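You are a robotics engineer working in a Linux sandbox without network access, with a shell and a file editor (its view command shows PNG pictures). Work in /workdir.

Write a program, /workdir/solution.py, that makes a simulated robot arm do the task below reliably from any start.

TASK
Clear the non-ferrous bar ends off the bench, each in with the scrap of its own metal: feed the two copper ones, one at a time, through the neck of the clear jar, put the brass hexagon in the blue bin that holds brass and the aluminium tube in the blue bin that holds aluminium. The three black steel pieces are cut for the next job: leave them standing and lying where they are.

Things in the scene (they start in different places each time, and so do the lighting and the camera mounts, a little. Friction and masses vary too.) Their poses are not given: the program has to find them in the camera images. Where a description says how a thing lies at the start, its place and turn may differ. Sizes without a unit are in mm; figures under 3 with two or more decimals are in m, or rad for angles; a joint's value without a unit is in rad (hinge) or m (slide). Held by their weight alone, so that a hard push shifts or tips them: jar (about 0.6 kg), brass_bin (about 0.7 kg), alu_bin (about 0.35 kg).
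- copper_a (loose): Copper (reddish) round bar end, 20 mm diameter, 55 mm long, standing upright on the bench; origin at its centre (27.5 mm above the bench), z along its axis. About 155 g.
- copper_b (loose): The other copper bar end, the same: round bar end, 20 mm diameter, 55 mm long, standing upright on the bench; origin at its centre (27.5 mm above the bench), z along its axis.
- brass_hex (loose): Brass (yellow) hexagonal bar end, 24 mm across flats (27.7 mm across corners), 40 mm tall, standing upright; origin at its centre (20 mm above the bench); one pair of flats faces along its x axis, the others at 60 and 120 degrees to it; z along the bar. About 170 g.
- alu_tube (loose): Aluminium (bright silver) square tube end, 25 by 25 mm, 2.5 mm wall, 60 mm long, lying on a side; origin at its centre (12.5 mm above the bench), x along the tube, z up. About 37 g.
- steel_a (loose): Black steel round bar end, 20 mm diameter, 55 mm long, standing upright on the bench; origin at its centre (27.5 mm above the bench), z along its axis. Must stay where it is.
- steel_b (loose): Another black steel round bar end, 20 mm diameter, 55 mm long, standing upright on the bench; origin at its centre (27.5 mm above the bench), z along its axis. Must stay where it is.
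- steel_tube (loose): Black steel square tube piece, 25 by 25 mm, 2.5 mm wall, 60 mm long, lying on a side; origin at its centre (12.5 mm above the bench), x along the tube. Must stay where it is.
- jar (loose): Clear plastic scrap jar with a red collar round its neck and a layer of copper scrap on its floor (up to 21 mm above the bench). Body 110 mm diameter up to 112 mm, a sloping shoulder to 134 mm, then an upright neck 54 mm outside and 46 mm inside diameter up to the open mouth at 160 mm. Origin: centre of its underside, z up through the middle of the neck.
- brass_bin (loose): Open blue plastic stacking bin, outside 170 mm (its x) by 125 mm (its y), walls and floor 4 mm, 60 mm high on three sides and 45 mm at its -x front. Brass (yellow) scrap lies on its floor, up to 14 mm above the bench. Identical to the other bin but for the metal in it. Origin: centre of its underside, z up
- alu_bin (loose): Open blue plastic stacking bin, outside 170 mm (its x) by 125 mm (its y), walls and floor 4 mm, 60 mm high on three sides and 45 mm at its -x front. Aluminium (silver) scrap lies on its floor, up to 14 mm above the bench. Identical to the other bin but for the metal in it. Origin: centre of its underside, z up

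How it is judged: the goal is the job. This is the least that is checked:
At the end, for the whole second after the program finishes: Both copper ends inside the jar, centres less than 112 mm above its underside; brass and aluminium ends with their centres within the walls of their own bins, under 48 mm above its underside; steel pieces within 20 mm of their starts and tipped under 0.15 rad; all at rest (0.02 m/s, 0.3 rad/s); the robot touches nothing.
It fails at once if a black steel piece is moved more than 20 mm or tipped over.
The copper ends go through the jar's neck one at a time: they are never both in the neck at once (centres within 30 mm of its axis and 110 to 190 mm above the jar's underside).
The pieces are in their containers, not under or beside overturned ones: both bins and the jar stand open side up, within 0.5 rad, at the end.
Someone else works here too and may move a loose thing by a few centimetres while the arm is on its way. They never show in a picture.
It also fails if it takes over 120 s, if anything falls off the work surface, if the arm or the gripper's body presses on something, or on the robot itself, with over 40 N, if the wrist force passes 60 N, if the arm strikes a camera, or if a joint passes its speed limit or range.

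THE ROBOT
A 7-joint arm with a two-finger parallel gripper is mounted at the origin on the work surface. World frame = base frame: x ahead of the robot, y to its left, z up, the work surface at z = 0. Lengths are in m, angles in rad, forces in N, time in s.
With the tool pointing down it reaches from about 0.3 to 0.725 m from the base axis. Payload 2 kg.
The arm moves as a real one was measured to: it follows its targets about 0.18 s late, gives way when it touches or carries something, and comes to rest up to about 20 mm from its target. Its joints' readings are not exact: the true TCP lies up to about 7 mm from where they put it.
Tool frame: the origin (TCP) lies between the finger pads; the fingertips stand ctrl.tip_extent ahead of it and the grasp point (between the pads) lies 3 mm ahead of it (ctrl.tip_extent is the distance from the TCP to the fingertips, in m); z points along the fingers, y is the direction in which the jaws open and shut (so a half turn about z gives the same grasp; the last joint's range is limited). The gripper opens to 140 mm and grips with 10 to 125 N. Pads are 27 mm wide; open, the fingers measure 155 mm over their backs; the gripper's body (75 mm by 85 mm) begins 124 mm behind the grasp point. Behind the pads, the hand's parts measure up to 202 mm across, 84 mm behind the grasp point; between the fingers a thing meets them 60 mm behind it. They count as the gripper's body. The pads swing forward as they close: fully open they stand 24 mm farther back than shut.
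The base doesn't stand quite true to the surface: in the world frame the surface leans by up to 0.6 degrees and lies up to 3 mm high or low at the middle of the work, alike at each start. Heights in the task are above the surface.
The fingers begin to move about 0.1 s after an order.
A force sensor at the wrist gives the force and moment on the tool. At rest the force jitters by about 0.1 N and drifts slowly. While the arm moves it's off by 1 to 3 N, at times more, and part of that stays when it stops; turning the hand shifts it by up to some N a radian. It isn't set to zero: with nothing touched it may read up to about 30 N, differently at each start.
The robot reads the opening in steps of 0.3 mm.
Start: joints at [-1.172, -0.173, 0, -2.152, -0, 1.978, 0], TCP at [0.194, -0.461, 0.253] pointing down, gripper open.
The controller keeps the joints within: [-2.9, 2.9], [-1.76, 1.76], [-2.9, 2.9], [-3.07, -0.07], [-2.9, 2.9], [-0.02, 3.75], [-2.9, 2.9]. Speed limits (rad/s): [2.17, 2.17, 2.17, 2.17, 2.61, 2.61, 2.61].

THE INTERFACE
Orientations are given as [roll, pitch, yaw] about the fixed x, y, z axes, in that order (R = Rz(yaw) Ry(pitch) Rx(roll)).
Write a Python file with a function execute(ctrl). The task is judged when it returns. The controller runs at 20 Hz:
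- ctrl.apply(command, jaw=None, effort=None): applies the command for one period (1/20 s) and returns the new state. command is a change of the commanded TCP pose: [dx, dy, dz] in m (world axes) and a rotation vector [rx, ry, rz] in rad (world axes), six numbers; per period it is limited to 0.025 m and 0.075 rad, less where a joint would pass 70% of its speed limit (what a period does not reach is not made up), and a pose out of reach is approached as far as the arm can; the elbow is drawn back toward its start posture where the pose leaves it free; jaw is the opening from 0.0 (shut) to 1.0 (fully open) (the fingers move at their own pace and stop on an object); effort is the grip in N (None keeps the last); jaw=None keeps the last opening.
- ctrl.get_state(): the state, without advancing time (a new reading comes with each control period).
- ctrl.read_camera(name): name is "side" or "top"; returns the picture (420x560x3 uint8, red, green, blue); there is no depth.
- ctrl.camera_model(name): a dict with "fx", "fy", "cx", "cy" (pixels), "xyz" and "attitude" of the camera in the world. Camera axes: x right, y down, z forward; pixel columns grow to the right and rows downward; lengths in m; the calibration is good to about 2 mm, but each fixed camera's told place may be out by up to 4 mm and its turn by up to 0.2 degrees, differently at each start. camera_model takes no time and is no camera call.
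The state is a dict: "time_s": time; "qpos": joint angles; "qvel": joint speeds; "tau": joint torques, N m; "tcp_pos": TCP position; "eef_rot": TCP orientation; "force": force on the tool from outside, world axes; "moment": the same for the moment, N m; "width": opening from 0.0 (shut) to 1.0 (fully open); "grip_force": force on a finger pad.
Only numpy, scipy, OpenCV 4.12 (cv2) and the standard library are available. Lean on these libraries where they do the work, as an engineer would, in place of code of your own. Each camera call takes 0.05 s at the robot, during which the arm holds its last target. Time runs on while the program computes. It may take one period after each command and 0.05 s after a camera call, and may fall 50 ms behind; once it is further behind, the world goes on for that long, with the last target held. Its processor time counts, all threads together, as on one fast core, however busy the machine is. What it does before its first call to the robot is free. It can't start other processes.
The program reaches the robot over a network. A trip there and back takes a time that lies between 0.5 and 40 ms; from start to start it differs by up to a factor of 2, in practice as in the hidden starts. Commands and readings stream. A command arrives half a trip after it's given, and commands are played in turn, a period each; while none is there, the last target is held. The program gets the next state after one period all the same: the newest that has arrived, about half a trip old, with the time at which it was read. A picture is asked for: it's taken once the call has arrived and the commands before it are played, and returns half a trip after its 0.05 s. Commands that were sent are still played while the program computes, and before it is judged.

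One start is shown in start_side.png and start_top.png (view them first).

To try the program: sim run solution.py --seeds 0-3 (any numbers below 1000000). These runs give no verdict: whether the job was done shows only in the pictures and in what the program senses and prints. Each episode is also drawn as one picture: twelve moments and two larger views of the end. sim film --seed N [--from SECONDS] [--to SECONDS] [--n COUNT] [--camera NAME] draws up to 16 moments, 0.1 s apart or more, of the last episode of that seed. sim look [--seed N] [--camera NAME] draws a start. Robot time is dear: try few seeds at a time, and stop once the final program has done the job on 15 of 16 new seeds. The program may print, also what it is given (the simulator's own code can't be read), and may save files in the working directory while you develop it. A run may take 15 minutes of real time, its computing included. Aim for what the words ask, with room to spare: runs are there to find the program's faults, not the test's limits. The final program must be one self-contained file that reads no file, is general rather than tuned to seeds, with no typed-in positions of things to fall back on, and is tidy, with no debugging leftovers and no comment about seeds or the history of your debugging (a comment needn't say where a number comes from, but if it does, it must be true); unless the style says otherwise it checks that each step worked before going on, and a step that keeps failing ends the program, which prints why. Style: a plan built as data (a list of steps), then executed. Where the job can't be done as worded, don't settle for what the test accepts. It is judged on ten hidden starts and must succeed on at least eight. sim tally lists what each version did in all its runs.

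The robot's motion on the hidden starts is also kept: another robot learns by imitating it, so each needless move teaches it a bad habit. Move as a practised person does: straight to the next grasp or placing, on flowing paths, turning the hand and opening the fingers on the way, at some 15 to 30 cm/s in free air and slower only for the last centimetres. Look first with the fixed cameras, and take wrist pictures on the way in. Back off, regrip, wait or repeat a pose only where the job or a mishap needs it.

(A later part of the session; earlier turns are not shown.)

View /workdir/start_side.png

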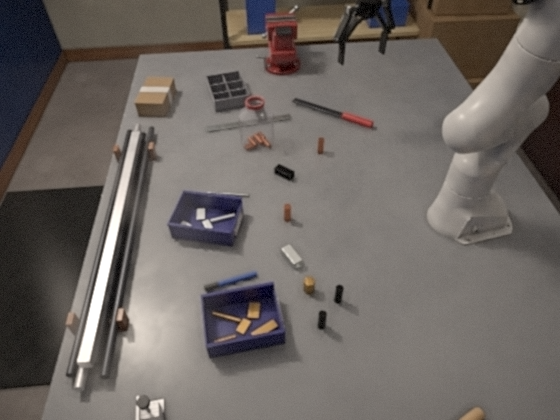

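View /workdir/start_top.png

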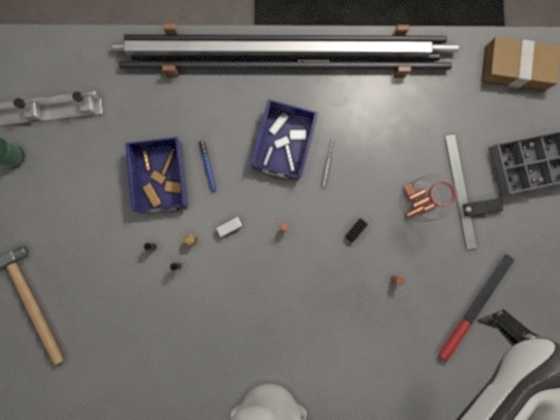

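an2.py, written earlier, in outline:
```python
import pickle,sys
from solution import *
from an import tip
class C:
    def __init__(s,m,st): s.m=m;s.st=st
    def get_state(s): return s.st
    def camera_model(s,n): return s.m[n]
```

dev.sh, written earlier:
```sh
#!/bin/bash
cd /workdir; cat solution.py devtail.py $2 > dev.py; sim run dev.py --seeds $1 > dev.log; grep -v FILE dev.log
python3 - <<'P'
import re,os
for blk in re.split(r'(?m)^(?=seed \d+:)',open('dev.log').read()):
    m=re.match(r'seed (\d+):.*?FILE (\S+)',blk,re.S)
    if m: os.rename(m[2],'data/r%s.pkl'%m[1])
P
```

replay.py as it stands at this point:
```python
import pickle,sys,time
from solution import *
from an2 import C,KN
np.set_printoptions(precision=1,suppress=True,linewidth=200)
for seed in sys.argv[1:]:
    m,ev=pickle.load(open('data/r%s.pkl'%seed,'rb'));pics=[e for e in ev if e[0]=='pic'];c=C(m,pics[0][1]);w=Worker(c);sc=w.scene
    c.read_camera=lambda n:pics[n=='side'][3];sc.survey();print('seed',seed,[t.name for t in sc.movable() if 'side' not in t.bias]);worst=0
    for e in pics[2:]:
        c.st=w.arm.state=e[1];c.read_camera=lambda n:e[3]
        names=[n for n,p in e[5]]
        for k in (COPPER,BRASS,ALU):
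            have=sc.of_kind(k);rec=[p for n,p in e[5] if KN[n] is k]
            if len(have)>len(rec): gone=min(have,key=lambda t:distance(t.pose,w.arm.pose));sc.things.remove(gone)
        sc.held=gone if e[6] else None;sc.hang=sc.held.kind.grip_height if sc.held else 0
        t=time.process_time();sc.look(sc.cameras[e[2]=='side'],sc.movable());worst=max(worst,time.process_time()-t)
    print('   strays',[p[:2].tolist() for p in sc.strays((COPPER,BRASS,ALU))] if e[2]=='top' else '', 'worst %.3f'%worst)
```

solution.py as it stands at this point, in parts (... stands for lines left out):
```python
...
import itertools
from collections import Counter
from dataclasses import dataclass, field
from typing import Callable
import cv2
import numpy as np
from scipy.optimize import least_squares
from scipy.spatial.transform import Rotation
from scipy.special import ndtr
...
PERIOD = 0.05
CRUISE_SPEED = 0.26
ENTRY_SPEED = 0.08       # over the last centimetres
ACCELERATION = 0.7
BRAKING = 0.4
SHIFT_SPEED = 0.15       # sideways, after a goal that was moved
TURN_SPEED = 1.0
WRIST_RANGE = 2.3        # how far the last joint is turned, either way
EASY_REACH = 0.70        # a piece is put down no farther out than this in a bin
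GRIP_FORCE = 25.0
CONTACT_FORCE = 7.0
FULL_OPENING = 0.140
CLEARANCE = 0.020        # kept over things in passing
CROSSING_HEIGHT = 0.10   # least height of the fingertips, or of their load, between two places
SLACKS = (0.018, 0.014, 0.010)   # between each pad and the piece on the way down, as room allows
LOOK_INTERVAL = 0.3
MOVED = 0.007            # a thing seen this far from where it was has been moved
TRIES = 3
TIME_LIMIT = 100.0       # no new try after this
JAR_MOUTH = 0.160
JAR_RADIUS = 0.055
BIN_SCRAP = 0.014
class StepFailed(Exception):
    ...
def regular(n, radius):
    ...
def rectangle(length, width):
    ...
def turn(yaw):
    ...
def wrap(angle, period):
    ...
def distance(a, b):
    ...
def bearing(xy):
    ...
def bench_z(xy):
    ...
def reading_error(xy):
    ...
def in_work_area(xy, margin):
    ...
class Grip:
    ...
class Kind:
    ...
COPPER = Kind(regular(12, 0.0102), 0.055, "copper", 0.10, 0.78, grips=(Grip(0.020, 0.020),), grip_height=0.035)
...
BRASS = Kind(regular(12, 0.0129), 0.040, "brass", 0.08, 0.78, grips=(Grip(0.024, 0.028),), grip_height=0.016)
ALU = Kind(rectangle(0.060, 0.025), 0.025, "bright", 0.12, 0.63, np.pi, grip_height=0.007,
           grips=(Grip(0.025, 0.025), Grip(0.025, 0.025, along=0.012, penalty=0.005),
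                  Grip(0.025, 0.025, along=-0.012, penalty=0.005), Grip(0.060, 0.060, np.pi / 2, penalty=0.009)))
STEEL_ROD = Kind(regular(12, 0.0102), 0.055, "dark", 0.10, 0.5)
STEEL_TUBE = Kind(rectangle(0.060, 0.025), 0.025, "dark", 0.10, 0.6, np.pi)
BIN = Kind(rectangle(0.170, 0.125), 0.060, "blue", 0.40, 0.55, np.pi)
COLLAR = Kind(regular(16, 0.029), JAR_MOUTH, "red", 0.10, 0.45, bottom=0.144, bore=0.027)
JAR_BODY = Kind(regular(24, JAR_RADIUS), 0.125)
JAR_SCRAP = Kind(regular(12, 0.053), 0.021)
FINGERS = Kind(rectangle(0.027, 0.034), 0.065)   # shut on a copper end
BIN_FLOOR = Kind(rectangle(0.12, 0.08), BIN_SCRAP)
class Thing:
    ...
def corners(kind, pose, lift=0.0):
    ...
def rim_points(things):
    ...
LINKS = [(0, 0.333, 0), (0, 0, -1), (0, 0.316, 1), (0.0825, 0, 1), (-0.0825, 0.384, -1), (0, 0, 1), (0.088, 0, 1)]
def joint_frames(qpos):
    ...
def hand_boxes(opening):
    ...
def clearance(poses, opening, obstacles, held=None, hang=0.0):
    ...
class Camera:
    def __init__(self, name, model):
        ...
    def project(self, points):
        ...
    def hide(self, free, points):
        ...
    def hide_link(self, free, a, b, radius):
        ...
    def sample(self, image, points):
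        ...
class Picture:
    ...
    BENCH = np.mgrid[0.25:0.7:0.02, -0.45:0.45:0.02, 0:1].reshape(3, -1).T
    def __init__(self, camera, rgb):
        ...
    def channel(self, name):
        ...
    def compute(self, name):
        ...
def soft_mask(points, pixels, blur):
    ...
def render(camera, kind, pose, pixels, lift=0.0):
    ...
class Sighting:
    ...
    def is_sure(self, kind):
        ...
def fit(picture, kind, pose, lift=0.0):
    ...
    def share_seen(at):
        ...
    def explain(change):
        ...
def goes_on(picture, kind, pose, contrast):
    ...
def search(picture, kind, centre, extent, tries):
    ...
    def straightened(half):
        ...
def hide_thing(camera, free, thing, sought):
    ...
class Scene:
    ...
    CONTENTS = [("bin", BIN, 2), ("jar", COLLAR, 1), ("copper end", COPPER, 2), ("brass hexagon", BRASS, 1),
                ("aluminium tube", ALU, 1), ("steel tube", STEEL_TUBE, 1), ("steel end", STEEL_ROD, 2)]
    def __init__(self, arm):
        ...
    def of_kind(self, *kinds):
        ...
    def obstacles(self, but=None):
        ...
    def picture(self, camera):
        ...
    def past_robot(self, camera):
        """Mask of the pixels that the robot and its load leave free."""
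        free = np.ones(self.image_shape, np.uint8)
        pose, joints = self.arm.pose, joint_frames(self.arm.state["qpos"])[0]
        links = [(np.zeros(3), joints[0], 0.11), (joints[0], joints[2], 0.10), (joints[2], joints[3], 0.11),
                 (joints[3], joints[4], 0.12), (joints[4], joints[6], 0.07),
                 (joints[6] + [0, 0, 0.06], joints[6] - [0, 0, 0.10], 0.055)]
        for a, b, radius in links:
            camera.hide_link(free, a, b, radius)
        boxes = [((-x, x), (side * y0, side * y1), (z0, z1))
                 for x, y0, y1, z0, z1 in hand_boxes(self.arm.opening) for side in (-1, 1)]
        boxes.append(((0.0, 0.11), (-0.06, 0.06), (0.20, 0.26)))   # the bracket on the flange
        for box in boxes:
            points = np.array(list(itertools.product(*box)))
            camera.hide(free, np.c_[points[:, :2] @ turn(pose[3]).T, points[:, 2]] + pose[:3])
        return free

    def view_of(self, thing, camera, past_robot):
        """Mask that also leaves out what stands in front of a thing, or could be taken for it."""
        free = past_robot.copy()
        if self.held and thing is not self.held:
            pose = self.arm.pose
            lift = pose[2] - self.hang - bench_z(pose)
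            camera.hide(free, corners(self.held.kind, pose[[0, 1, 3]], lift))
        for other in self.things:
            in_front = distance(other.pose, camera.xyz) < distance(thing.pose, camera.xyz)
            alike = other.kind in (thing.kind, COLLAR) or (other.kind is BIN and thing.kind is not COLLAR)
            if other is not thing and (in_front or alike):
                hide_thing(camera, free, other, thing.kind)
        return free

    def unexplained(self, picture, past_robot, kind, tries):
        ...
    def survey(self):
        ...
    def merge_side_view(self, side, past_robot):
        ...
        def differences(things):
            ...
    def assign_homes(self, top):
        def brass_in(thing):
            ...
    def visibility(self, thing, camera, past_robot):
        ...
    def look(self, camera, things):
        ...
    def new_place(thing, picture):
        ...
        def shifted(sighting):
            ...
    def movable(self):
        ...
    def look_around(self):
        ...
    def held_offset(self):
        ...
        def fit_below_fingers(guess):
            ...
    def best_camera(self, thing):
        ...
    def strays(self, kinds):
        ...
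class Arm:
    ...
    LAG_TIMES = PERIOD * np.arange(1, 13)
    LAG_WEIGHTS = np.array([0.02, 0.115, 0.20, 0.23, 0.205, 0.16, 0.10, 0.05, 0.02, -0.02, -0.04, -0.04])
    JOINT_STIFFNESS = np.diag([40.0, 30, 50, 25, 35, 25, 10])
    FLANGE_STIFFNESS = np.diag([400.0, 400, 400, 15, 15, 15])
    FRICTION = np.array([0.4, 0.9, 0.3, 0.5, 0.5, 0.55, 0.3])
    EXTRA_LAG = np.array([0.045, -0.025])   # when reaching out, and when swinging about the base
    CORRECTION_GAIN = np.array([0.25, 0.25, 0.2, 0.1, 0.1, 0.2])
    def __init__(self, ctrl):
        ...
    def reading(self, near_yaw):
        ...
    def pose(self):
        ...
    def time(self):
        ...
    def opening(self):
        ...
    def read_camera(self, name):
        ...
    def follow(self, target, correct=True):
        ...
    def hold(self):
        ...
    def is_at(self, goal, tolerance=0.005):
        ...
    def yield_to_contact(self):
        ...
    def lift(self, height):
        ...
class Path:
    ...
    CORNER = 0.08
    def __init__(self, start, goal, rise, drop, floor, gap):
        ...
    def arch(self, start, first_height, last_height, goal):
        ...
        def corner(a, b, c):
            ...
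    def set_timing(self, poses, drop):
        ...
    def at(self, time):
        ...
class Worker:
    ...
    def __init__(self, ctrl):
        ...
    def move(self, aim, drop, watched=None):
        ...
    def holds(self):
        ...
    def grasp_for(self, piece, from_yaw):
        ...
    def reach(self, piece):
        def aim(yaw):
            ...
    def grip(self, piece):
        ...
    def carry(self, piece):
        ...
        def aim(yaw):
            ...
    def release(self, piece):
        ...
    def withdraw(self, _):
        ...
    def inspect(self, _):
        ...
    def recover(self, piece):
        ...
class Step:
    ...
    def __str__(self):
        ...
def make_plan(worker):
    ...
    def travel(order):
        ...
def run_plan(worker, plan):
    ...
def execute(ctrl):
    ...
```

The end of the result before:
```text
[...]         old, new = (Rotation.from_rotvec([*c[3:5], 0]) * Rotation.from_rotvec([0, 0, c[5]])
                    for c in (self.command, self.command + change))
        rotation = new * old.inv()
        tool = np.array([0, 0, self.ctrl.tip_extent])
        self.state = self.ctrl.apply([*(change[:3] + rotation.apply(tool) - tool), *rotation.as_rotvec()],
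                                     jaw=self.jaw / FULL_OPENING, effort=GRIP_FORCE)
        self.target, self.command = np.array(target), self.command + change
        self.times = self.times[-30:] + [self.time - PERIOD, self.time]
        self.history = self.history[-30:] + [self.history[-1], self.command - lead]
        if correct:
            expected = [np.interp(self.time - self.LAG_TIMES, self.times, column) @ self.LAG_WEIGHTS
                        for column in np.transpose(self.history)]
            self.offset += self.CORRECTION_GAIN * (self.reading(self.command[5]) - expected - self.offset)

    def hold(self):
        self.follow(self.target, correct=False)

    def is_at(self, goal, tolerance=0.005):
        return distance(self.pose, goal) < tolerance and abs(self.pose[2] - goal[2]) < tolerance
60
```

```bash
cd /workdir; python3 - <<'E'
s=open('solution.py').read()
def rep(a,b):
    global s
    assert s.count(a)==1,a
    s=s.replace(a,b)
rep("that the robot and its load leave free","that the robot leaves free")
rep("Mask that also leaves out what stands in front of a thing, or could be taken for it.","Mask that also leaves out the load, and what stands in front of a thing or could be taken for it.")
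rep("if self.held and thing is not self.held:","if self.held:")
open('solution.py','w').write(s)
E
sim run solution.py --seeds 300-307 | tee fin1.log; cat > ends.py <<'E'
import cv2,numpy as np,re,sys
fs=re.findall(r'picture: (\S+)',open(sys.argv[1]).read());T=[]
for f in fs:
    im=cv2.imread(f)[675:];t=np.hstack([im[70:330,60:540],im[90:450,740:1040][:260*0+360][::1]][0:1]);s=im[90:450,730:1050]
    t=cv2.resize(t,None,fx=360/260,fy=360/260);x=np.hstack([t,s]);cv2.putText(x,f[-7:-4],(5,20),0,.7,(0,255,255));T.append(x)
cv2.imwrite('g.png',np.vstack([np.hstack(T[i:i+2]) for i in range(0,len(T),2)]))
E
python3 ends.py fin1.log
```

View /workdir/g.png

```text
seed 300: ran (23.41 s, 0.4 s of it while the program computed)
  peaks (forces smoothed over 0.04 s; joint_speed as a share of its limit): {'wrist_N': 4.52, 'joint_speed': 0.48}; upsets: ['copper_a was moved 15 mm at 6.0 s']
  printed:
      6.2 s: the copper end was moved 15 mm
     22.1 s: done
seed 301: ran (26.21 s, 0.55 s of it while the program computed)
  peaks (forces smoothed over 0.04 s; joint_speed as a share of its limit): {'wrist_N': 4.49, 'joint_speed': 0.5}; upsets: ['copper_a was moved 23 mm at 6.4 s']
  printed:
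      6.7 s: the copper end was moved 23 mm
     24.8 s: done
seed 302: ran (28.55 s, 0.53 s of it while the program computed)
  peaks (forces smoothed over 0.04 s; joint_speed as a share of its limit): {'wrist_N': 4.68, 'joint_speed': 0.45}; upsets: ['copper_a was moved 35 mm at 1.9 s']
  printed:
      2.1 s: the copper end was moved 35 mm
     27.2 s: done
seed 303: ran (25.03 s, 0.43 s of it while the program computed)
  peaks (forces smoothed over 0.04 s; joint_speed as a share of its limit): {'wrist_N': 3.98, 'joint_speed': 0.43}
  printed:
     23.7 s: done
seed 304: ran (26.0 s, 0.55 s of it while the program computed)
  peaks (forces smoothed over 0.04 s; joint_speed as a share of its limit): {'wrist_N': 4.66, 'joint_speed': 0.47}
  printed:
     11.4 s: the aluminium bin was moved 12 mm
     14.7 s: the aluminium bin was moved 12 mm
     24.6 s: done
seed 305: ran (27.01 s, 0.45 s of it while the program computed)
  peaks (forces smoothed over 0.04 s; joint_speed as a share of its limit): {'wrist_N': 4.63, 'joint_speed': 0.52}; upsets: ['copper_a was moved 32 mm at 1.9 s']
  printed:
      3.0 s: the copper end was moved 32 mm
     25.6 s: done
seed 306: ran (24.39 s, 0.38 s of it while the program computed)
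  peaks (forces smoothed over 0.04 s; joint_speed as a share of its limit): {'wrist_N': 6.63, 'joint_speed': 0.43}; upsets: ['copper_a was moved 31 mm at 0.9 s']
  printed:
      1.2 s: the copper end was moved 30 mm
     23.1 s: done
seed 307: ran (24.17 s, 0.45 s of it while the program computed)
  peaks (forces smoothed over 0.04 s; joint_speed as a share of its limit): {'wrist_N': 4.82, 'joint_speed': 0.5}
  printed:
     22.8 s: done
seed 300 drawn, picture: /workdir/pics/film_112_300.png
seed 301 drawn, picture: /workdir/pics/film_112_301.png
seed 302 drawn, picture: /workdir/pics/film_112_302.png
seed 303 drawn, picture: /workdir/pics/film_112_303.png
seed 304 drawn, picture: /workdir/pics/film_112_304.png
seed 305 drawn, picture: /workdir/pics/film_112_305.png
seed 306 drawn, picture: /workdir/pics/film_112_306.png
seed 307 drawn, picture: /workdir/pics/film_112_307.png
8 run
```

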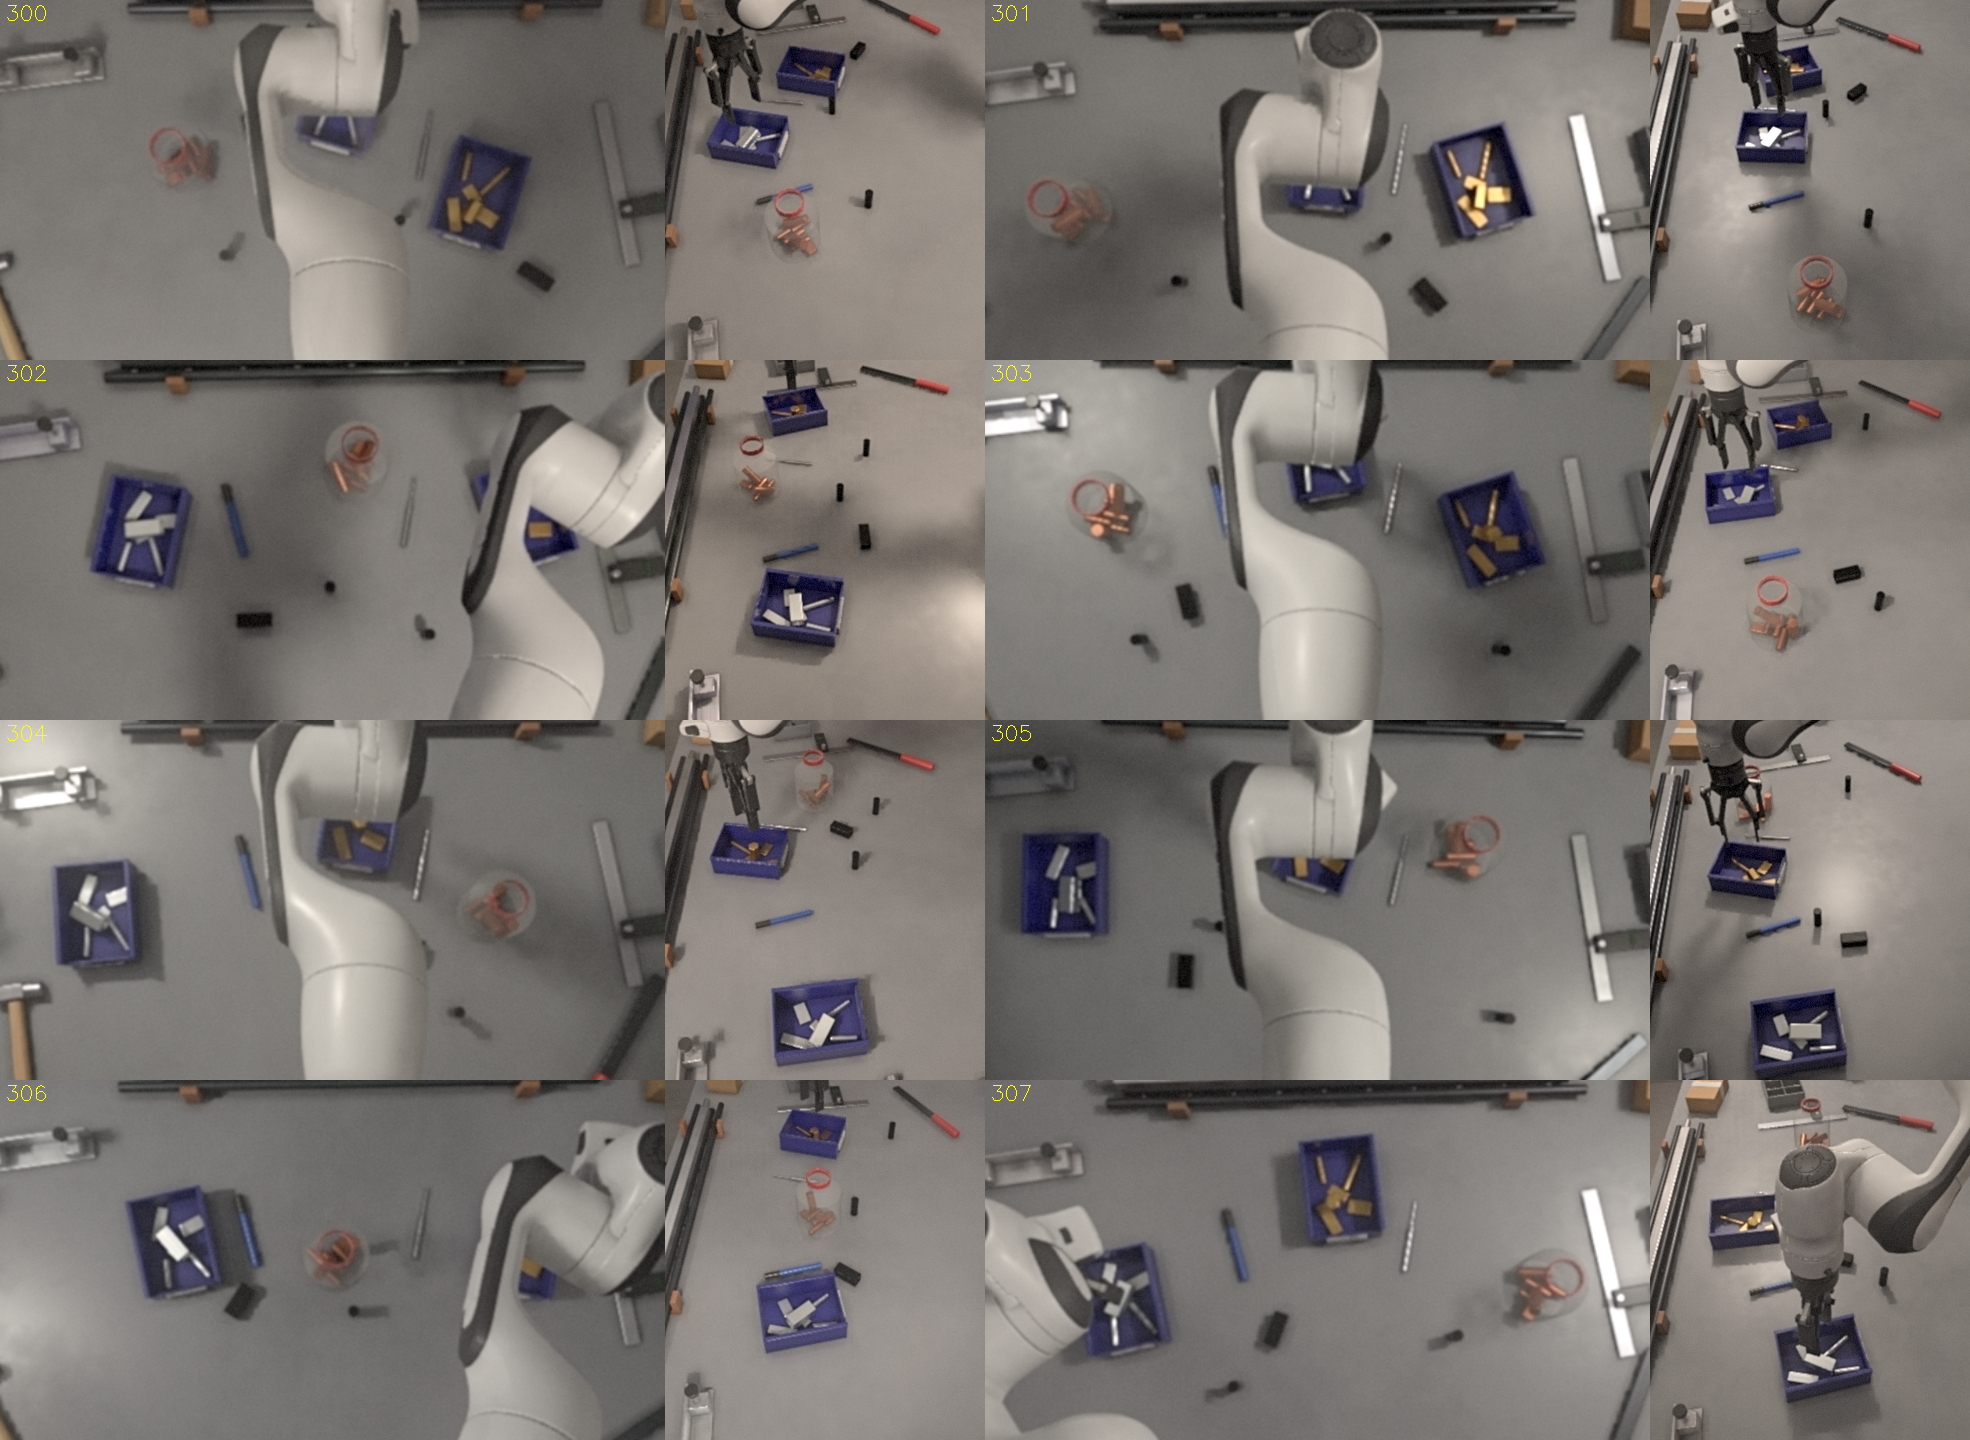

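```bash
cd /workdir; sim run solution.py --seeds 308-315 | tee fin2.log; python3 ends.py fin2.log; sim tally | tail -4
```

View /workdir/g.png

```text
seed 308: ran (22.77 s, 0.55 s of it while the program computed)
  peaks (forces smoothed over 0.04 s; joint_speed as a share of its limit): {'wrist_N': 4.19, 'joint_speed': 0.48}; upsets: ['copper_a was moved 21 mm at 6.1 s']
  printed:
      6.4 s: the copper end was moved 22 mm
     21.4 s: done
seed 309: ran (25.33 s, 0.5 s of it while the program computed)
  peaks (forces smoothed over 0.04 s; joint_speed as a share of its limit): {'wrist_N': 4.28, 'joint_speed': 0.49}
  printed:
     23.9 s: done
seed 310: ran (25.79 s, 0.42 s of it while the program computed)
  peaks (forces smoothed over 0.04 s; joint_speed as a share of its limit): {'wrist_N': 4.3, 'joint_speed': 0.53}
  printed:
     24.4 s: done
seed 311: ran (24.01 s, 0.77 s of it while the program computed)
  peaks (forces smoothed over 0.04 s; joint_speed as a share of its limit): {'wrist_N': 4.19, 'joint_speed': 0.44}
  printed:
     14.6 s: the aluminium bin was moved 32 mm
     15.5 s: the aluminium bin was moved 25 mm
     22.7 s: done
seed 312: ran (26.54 s, 0.47 s of it while the program computed)
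  peaks (forces smoothed over 0.04 s; joint_speed as a share of its limit): {'wrist_N': 5.37, 'joint_speed': 0.45}; upsets: ['copper_a was moved 31 mm at 4.4 s']
  printed:
      6.9 s: the copper end was moved 30 mm
     25.2 s: done
seed 313: ran (24.84 s, 0.58 s of it while the program computed)
  peaks (forces smoothed over 0.04 s; joint_speed as a share of its limit): {'wrist_N': 3.98, 'joint_speed': 0.41}; upsets: ['copper_a was moved 16 mm at 1.0 s']
  printed:
      1.4 s: the copper end was moved 16 mm
     23.5 s: done
seed 314: ran (24.77 s, 0.57 s of it while the program computed)
  peaks (forces smoothed over 0.04 s; joint_speed as a share of its limit): {'wrist_N': 4.2, 'joint_speed': 0.48}; upsets: ['copper_a was moved 18 mm at 5.5 s']
  printed:
      6.0 s: the copper end was moved 19 mm
     15.4 s: the aluminium bin was moved 24 mm
     19.0 s: the aluminium bin was moved 18 mm
     23.4 s: done
seed 315: ran (22.82 s, 0.54 s of it while the program computed)
  peaks (forces smoothed over 0.04 s; joint_speed as a share of its limit): {'wrist_N': 4.71, 'joint_speed': 0.51}
  printed:
     21.5 s: done
seed 308 drawn, picture: /workdir/pics/film_120_308.png
seed 309 drawn, picture: /workdir/pics/film_120_309.png
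seed 310 drawn, picture: /workdir/pics/film_120_310.png
seed 311 drawn, picture: /workdir/pics/film_120_311.png
seed 312 drawn, picture: /workdir/pics/film_120_312.png
seed 313 drawn, picture: /workdir/pics/film_120_313.png
seed 314 drawn, picture: /workdir/pics/film_120_314.png
seed 315 drawn, picture: /workdir/pics/film_120_315.png
8 run
version 12, dev.py: 3 runs, on seeds 21-22,26; peak wrist force 5 N, highest fall 76 mm
version 13, cap.py: 40 runs, on seeds 100-139; peak wrist force 0 N, highest fall 0 mm
version 14, dev.py: 3 runs, on seeds 101,110,128; peak wrist force 6 N, highest fall 87 mm
version 15, solution.py as it stands: 16 runs, on seeds 300-315; peak wrist force 7 N, highest fall 89 mm
```

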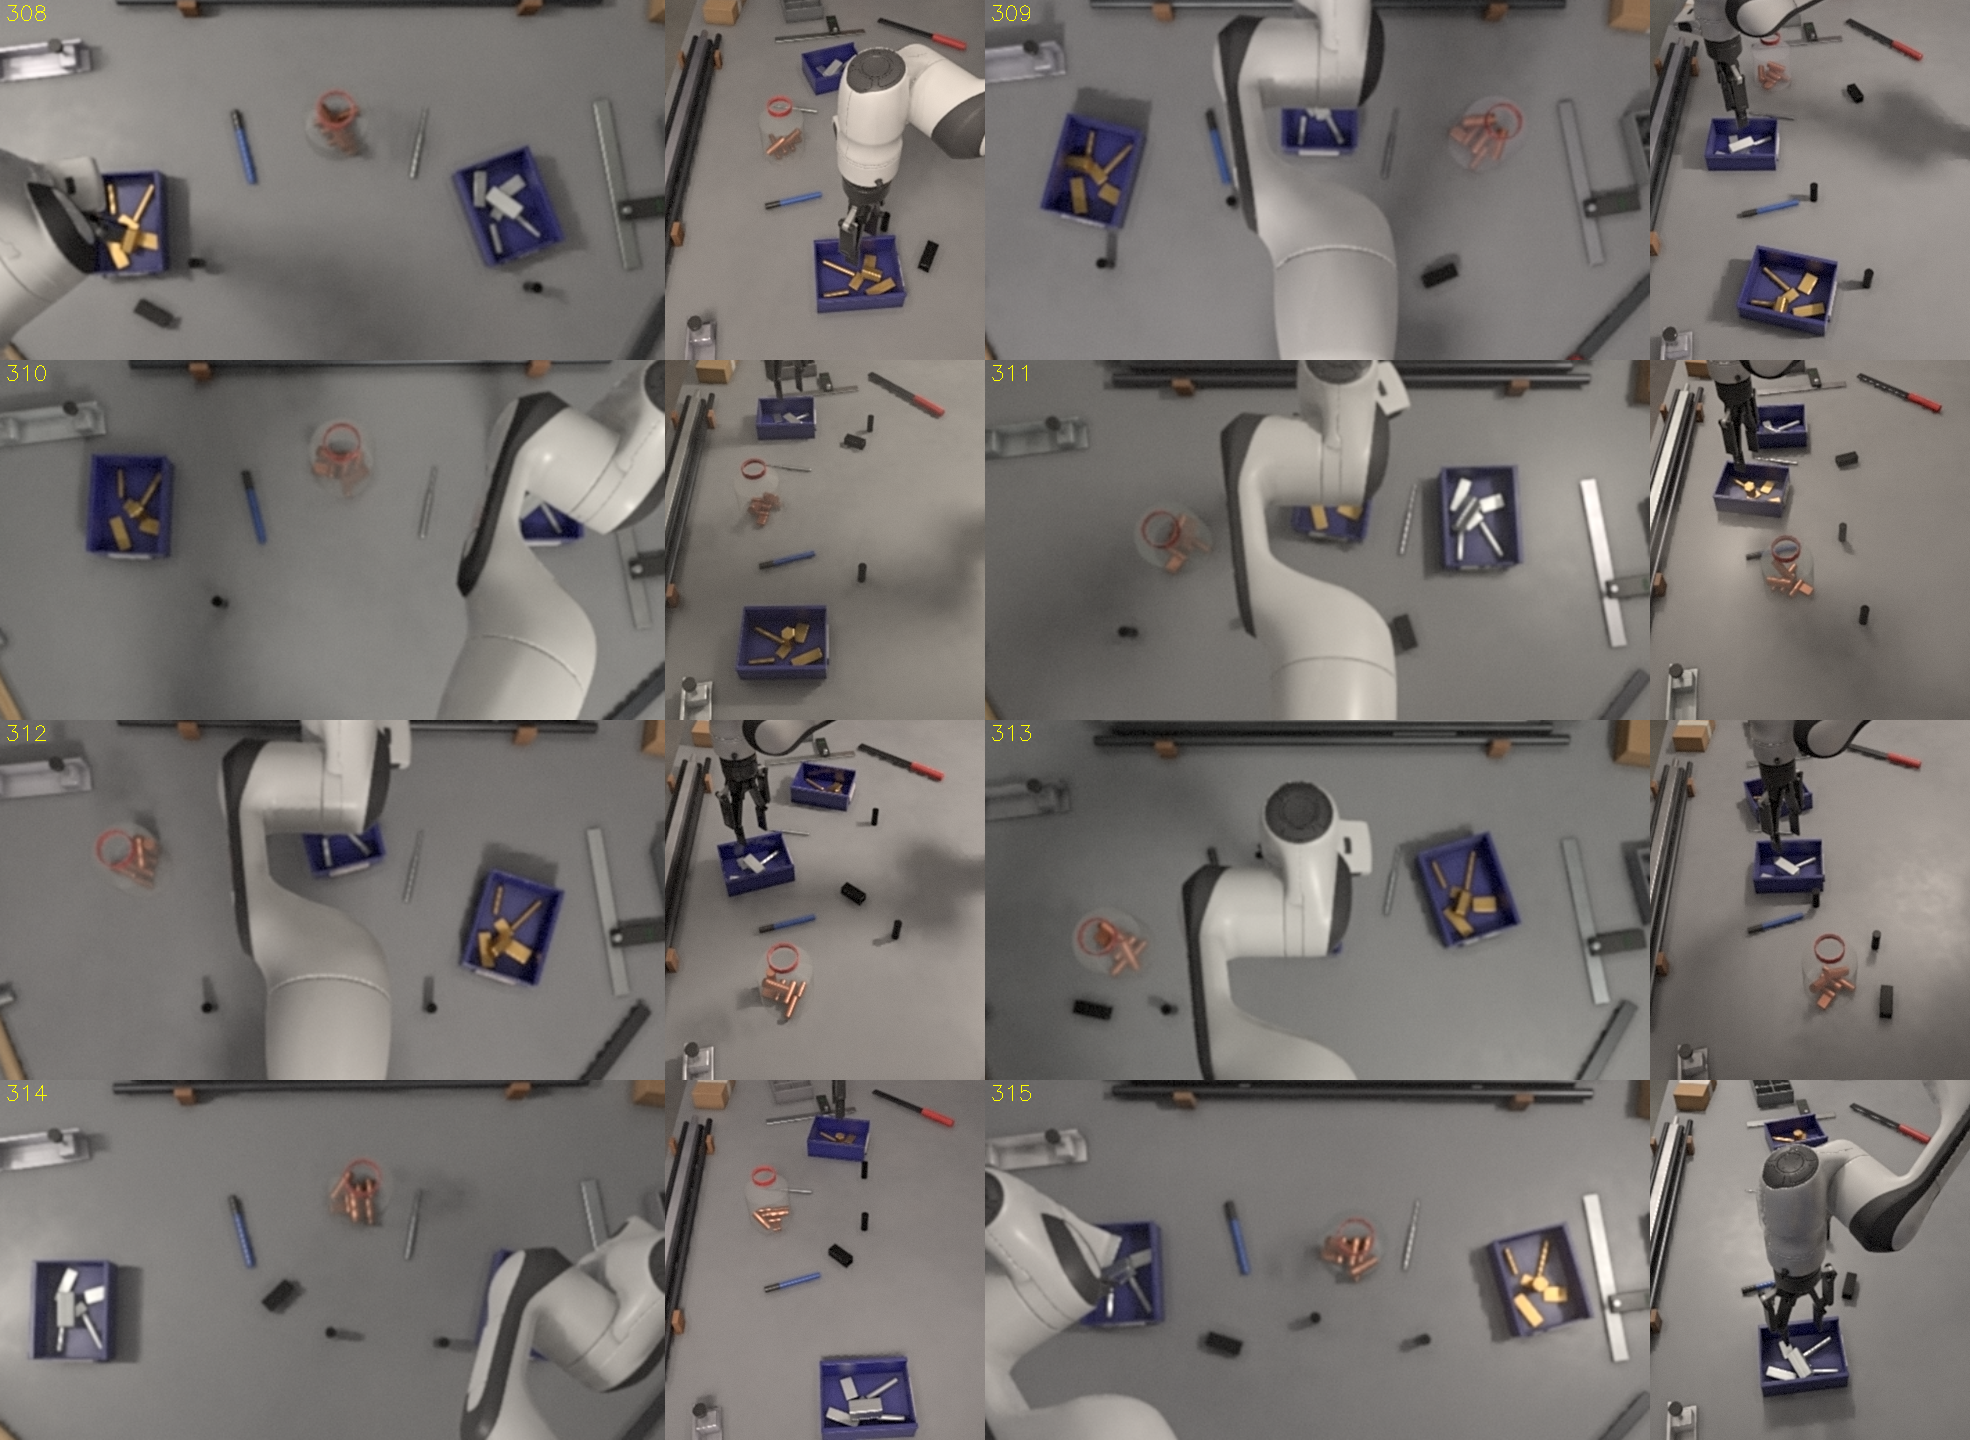

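```bash
cd /workdir; ./dev.sh 311,314 | grep -v grip; cat > t15.py <<'E'
import pickle,sys
from solution import *
from an2 import C,KN
np.set_printoptions(precision=3,suppress=True,linewidth=200)
np0=Scene.new_place;tiles=[];cur=[0]
def new(t,p):
    r=np0(t,p)
    if r is not None and t.kind is BIN:
        h=fit(p,BIN,t.pose);print(p.camera.name,t.bias,h,fit(p,BIN,r))
        u=p.camera.project([*t.pose[:2],.03]).astype(int);o=u-60;M=np.array([[3,0,-o[0]*3],[0,3,-o[1]*3]],float)
        a=[cv2.warpAffine(x,M,(360,360)) for x in (cur[0][...,::-1],np.dstack([p.channel('blue')*255,p.channel('blue')*255,(1-p.free)*200]).astype(np.uint8))]
        for q,c in((t.pose,(0,255,0)),(r,(0,255,255))): cv2.polylines(a[1],[cv2.convexHull(((p.camera.project(corners(BIN,q))-o)*3).astype(np.int32))],True,c)
        tiles.append(np.vstack(a))
    return r
Scene.new_place=staticmethod(new)
src=open('replay.py').read().split('linewidth=200)')[1].replace("c.st=w.arm.state=e[1];","cur[0]=e[3];c.st=w.arm.state=e[1];")
import time;exec(src)
if tiles: cv2.imwrite('g.png',np.hstack(tiles[:5]))
E
python3 t15.py 311 314
```

View /workdir/g.png

```text
seed 311: ran (24.01 s, 0.77 s of it while the program computed)
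  peaks (forces smoothed over 0.04 s; joint_speed as a share of its limit): {'wrist_N': 4.19, 'joint_speed': 0.44}
  printed:
     14.0 s: the aluminium bin was moved 32 mm
     15.6 s: the aluminium bin was moved 26 mm
     22.6 s: done
seed 314: ran (24.82 s, 0.6 s of it while the program computed)
  peaks (forces smoothed over 0.04 s; joint_speed as a share of its limit): {'wrist_N': 4.2, 'joint_speed': 0.48}; upsets: ['copper_a was moved 18 mm at 5.5 s']
  printed:
      6.0 s: the copper end was moved 19 mm
     15.4 s: the aluminium bin was moved 23 mm
     19.0 s: the aluminium bin was moved 17 mm
     23.4 s: done
seed 311 drawn, picture: /workdir/pics/film_122_311.png
seed 314 drawn, picture: /workdir/pics/film_122_314.png
2 run
seed 311 ['brass bin']
side {} Sighting(pose=array([ 0.673, -0.047,  3.046]), seen=np.float64(0.9248264877441906), match=np.float64(0.4776967026843677), contrast=np.float64(0.5906942717973375), good=np.False_) Sighting(pose=array([ 0.674, -0.083,  1.111]), seen=np.float64(0.8344041536298813), match=np.float64(0.6443336783933801), contrast=np.float64(0.6697005160580252), good=np.True_)
  7.4 s: the brass bin was moved 57 mm
top {} Sighting(pose=array([ 0.676, -0.064,  1.106]), seen=np.float64(0.999999999997486), match=np.float64(0.25447581084138793), contrast=np.float64(0.5167462956797718), good=np.False_) Sighting(pose=array([ 0.679, -0.026,  2.981]), seen=np.float64(0.9999999999974206), match=np.float64(0.9004469199438991), contrast=np.float64(0.9665968532092833), good=np.True_)
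  8.7 s: the brass bin was moved 57 mm
side {'side': array([-0.002,  0.006])} Sighting(pose=array([ 0.619, -0.261,  0.023]), seen=np.float64(0.5305768786241954), match=np.float64(0.8674777027744729), contrast=np.float64(0.9426155967256777), good=np.True_) Sighting(pose=array([ 0.641, -0.245,  1.665]), seen=np.float64(0.7452791406246612), match=np.float64(0.7812244527378845), contrast=np.float64(0.8704133526595852), good=np.True_)
 10.1 s: the aluminium bin was moved 35 mm
side {} Sighting(pose=array([ 0.676, -0.047,  2.996]), seen=np.float64(0.965314967662131), match=np.float64(0.6679896177457677), contrast=np.float64(0.6666914617325588), good=np.True_) Sighting(pose=array([ 0.676, -0.06 ,  2.994]), seen=np.float64(0.9243407667643915), match=np.float64(0.645080552007711), contrast=np.float64(0.6783029267817022), good=np.True_)
 10.1 s: the brass bin was moved 34 mm
top {'side': array([-0.002,  0.006])} Sighting(pose=array([ 0.633, -0.267,  1.349]), seen=np.float64(0.9999999999975554), match=np.float64(0.4621030986205479), contrast=np.float64(0.7032845732179797), good=np.False_) Sighting(pose=array([ 0.625, -0.277,  0.047]), seen=np.float64(0.9999999999976326), match=np.float64(0.969274464133706), contrast=np.float64(1.015751309878257), good=np.True_)
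 11.3 s: the aluminium bin was moved 35 mm
top {} Sighting(pose=array([ 0.678, -0.041,  3.013]), seen=np.float64(0.9999999999974041), match=np.float64(0.7488780163691537), contrast=np.float64(0.906762333338561), good=np.True_) Sighting(pose=array([ 0.679, -0.026,  2.982]), seen=np.float64(0.9999999999974207), match=np.float64(0.8987848740999854), contrast=np.float64(0.9645984676210697), good=np.True_)
 11.3 s: the brass bin was moved 34 mm
side {'side': array([-0.002,  0.006])} Sighting(pose=array([ 0.621, -0.266,  0.082]), seen=np.float64(0.5960619903813742), match=np.float64(0.8056930364930686), contrast=np.float64(0.9412372996053465), good=np.True_) Sighting(pose=array([ 0.638, -0.245,  1.618]), seen=np.float64(0.7790993404163707), match=np.float64(0.6403375981910568), contrast=np.float64(0.810298266492551), good=np.True_)
 14.0 s: the aluminium bin was moved 33 mm
side {} Sighting(pose=array([ 0.676, -0.047,  3.008]), seen=np.float64(0.9718550048179792), match=np.float64(0.6876181055406534), contrast=np.float64(0.6977787272720342), good=np.True_) Sighting(pose=array([ 0.677, -0.054,  3.013]), seen=np.float64(0.9522840825753817), match=np.float64(0.6519927219305347), contrast=np.float64(0.7104067405534138), good=np.True_)
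 14.6 s: the brass bin was moved 29 mm
side {'side': array([-0.002,  0.006])} Sighting(pose=array([ 0.631, -0.264,  1.401]), seen=np.float64(0.8198406364606163), match=np.float64(0.647447221623018), contrast=np.float64(0.7897209660153884), good=np.True_) Sighting(pose=array([ 0.625, -0.268,  0.089]), seen=np.float64(0.8785309199846408), match=np.float64(0.7599138390143996), contrast=np.float64(0.8815705205013195), good=np.True_)
 15.6 s: the aluminium bin was moved 28 mm
top {} Sighting(pose=array([ 0.677, -0.036,  3.046]), seen=np.float64(0.9419913260164294), match=np.float64(0.7594354630858737), contrast=np.float64(0.9131862769231982), good=np.True_) Sighting(pose=array([ 0.678, -0.025,  2.951]), seen=np.float64(0.9911883603726661), match=np.float64(0.895635508442248), contrast=np.float64(0.9785981383560409), good=np.True_)
 16.5 s: the brass bin was moved 30 mm
   strays [] worst 0.092
seed 314 []
  6.0 s: the copper end was moved 19 mm
side {'side': array([ 0.   , -0.008])} Sighting(pose=array([ 0.481,  0.441, -0.027]), seen=np.float64(0.5848737324674839), match=np.float64(0.9782899016669571), contrast=np.float64(1.0304812416827402), good=np.True_) Sighting(pose=array([ 0.481,  0.44 , -0.027]), seen=np.float64(0.583875456894136), match=np.float64(0.9799051807965297), contrast=np.float64(1.0288922591931673), good=np.True_)
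 15.4 s: the aluminium bin was moved 23 mm
side {'side': array([ 0.   , -0.008])} Sighting(pose=array([ 0.481,  0.44 , -0.037]), seen=np.float64(0.8408786703983852), match=np.float64(0.8666428004475488), contrast=np.float64(0.9701034587780976), good=np.True_) Sighting(pose=array([ 0.48 ,  0.437, -0.032]), seen=np.float64(0.8837933499760713), match=np.float64(0.8833971905693319), contrast=np.float64(0.983836415108636), good=np.True_)
 18.4 s: the aluminium bin was moved 17 mm
   strays [] worst 0.059
```

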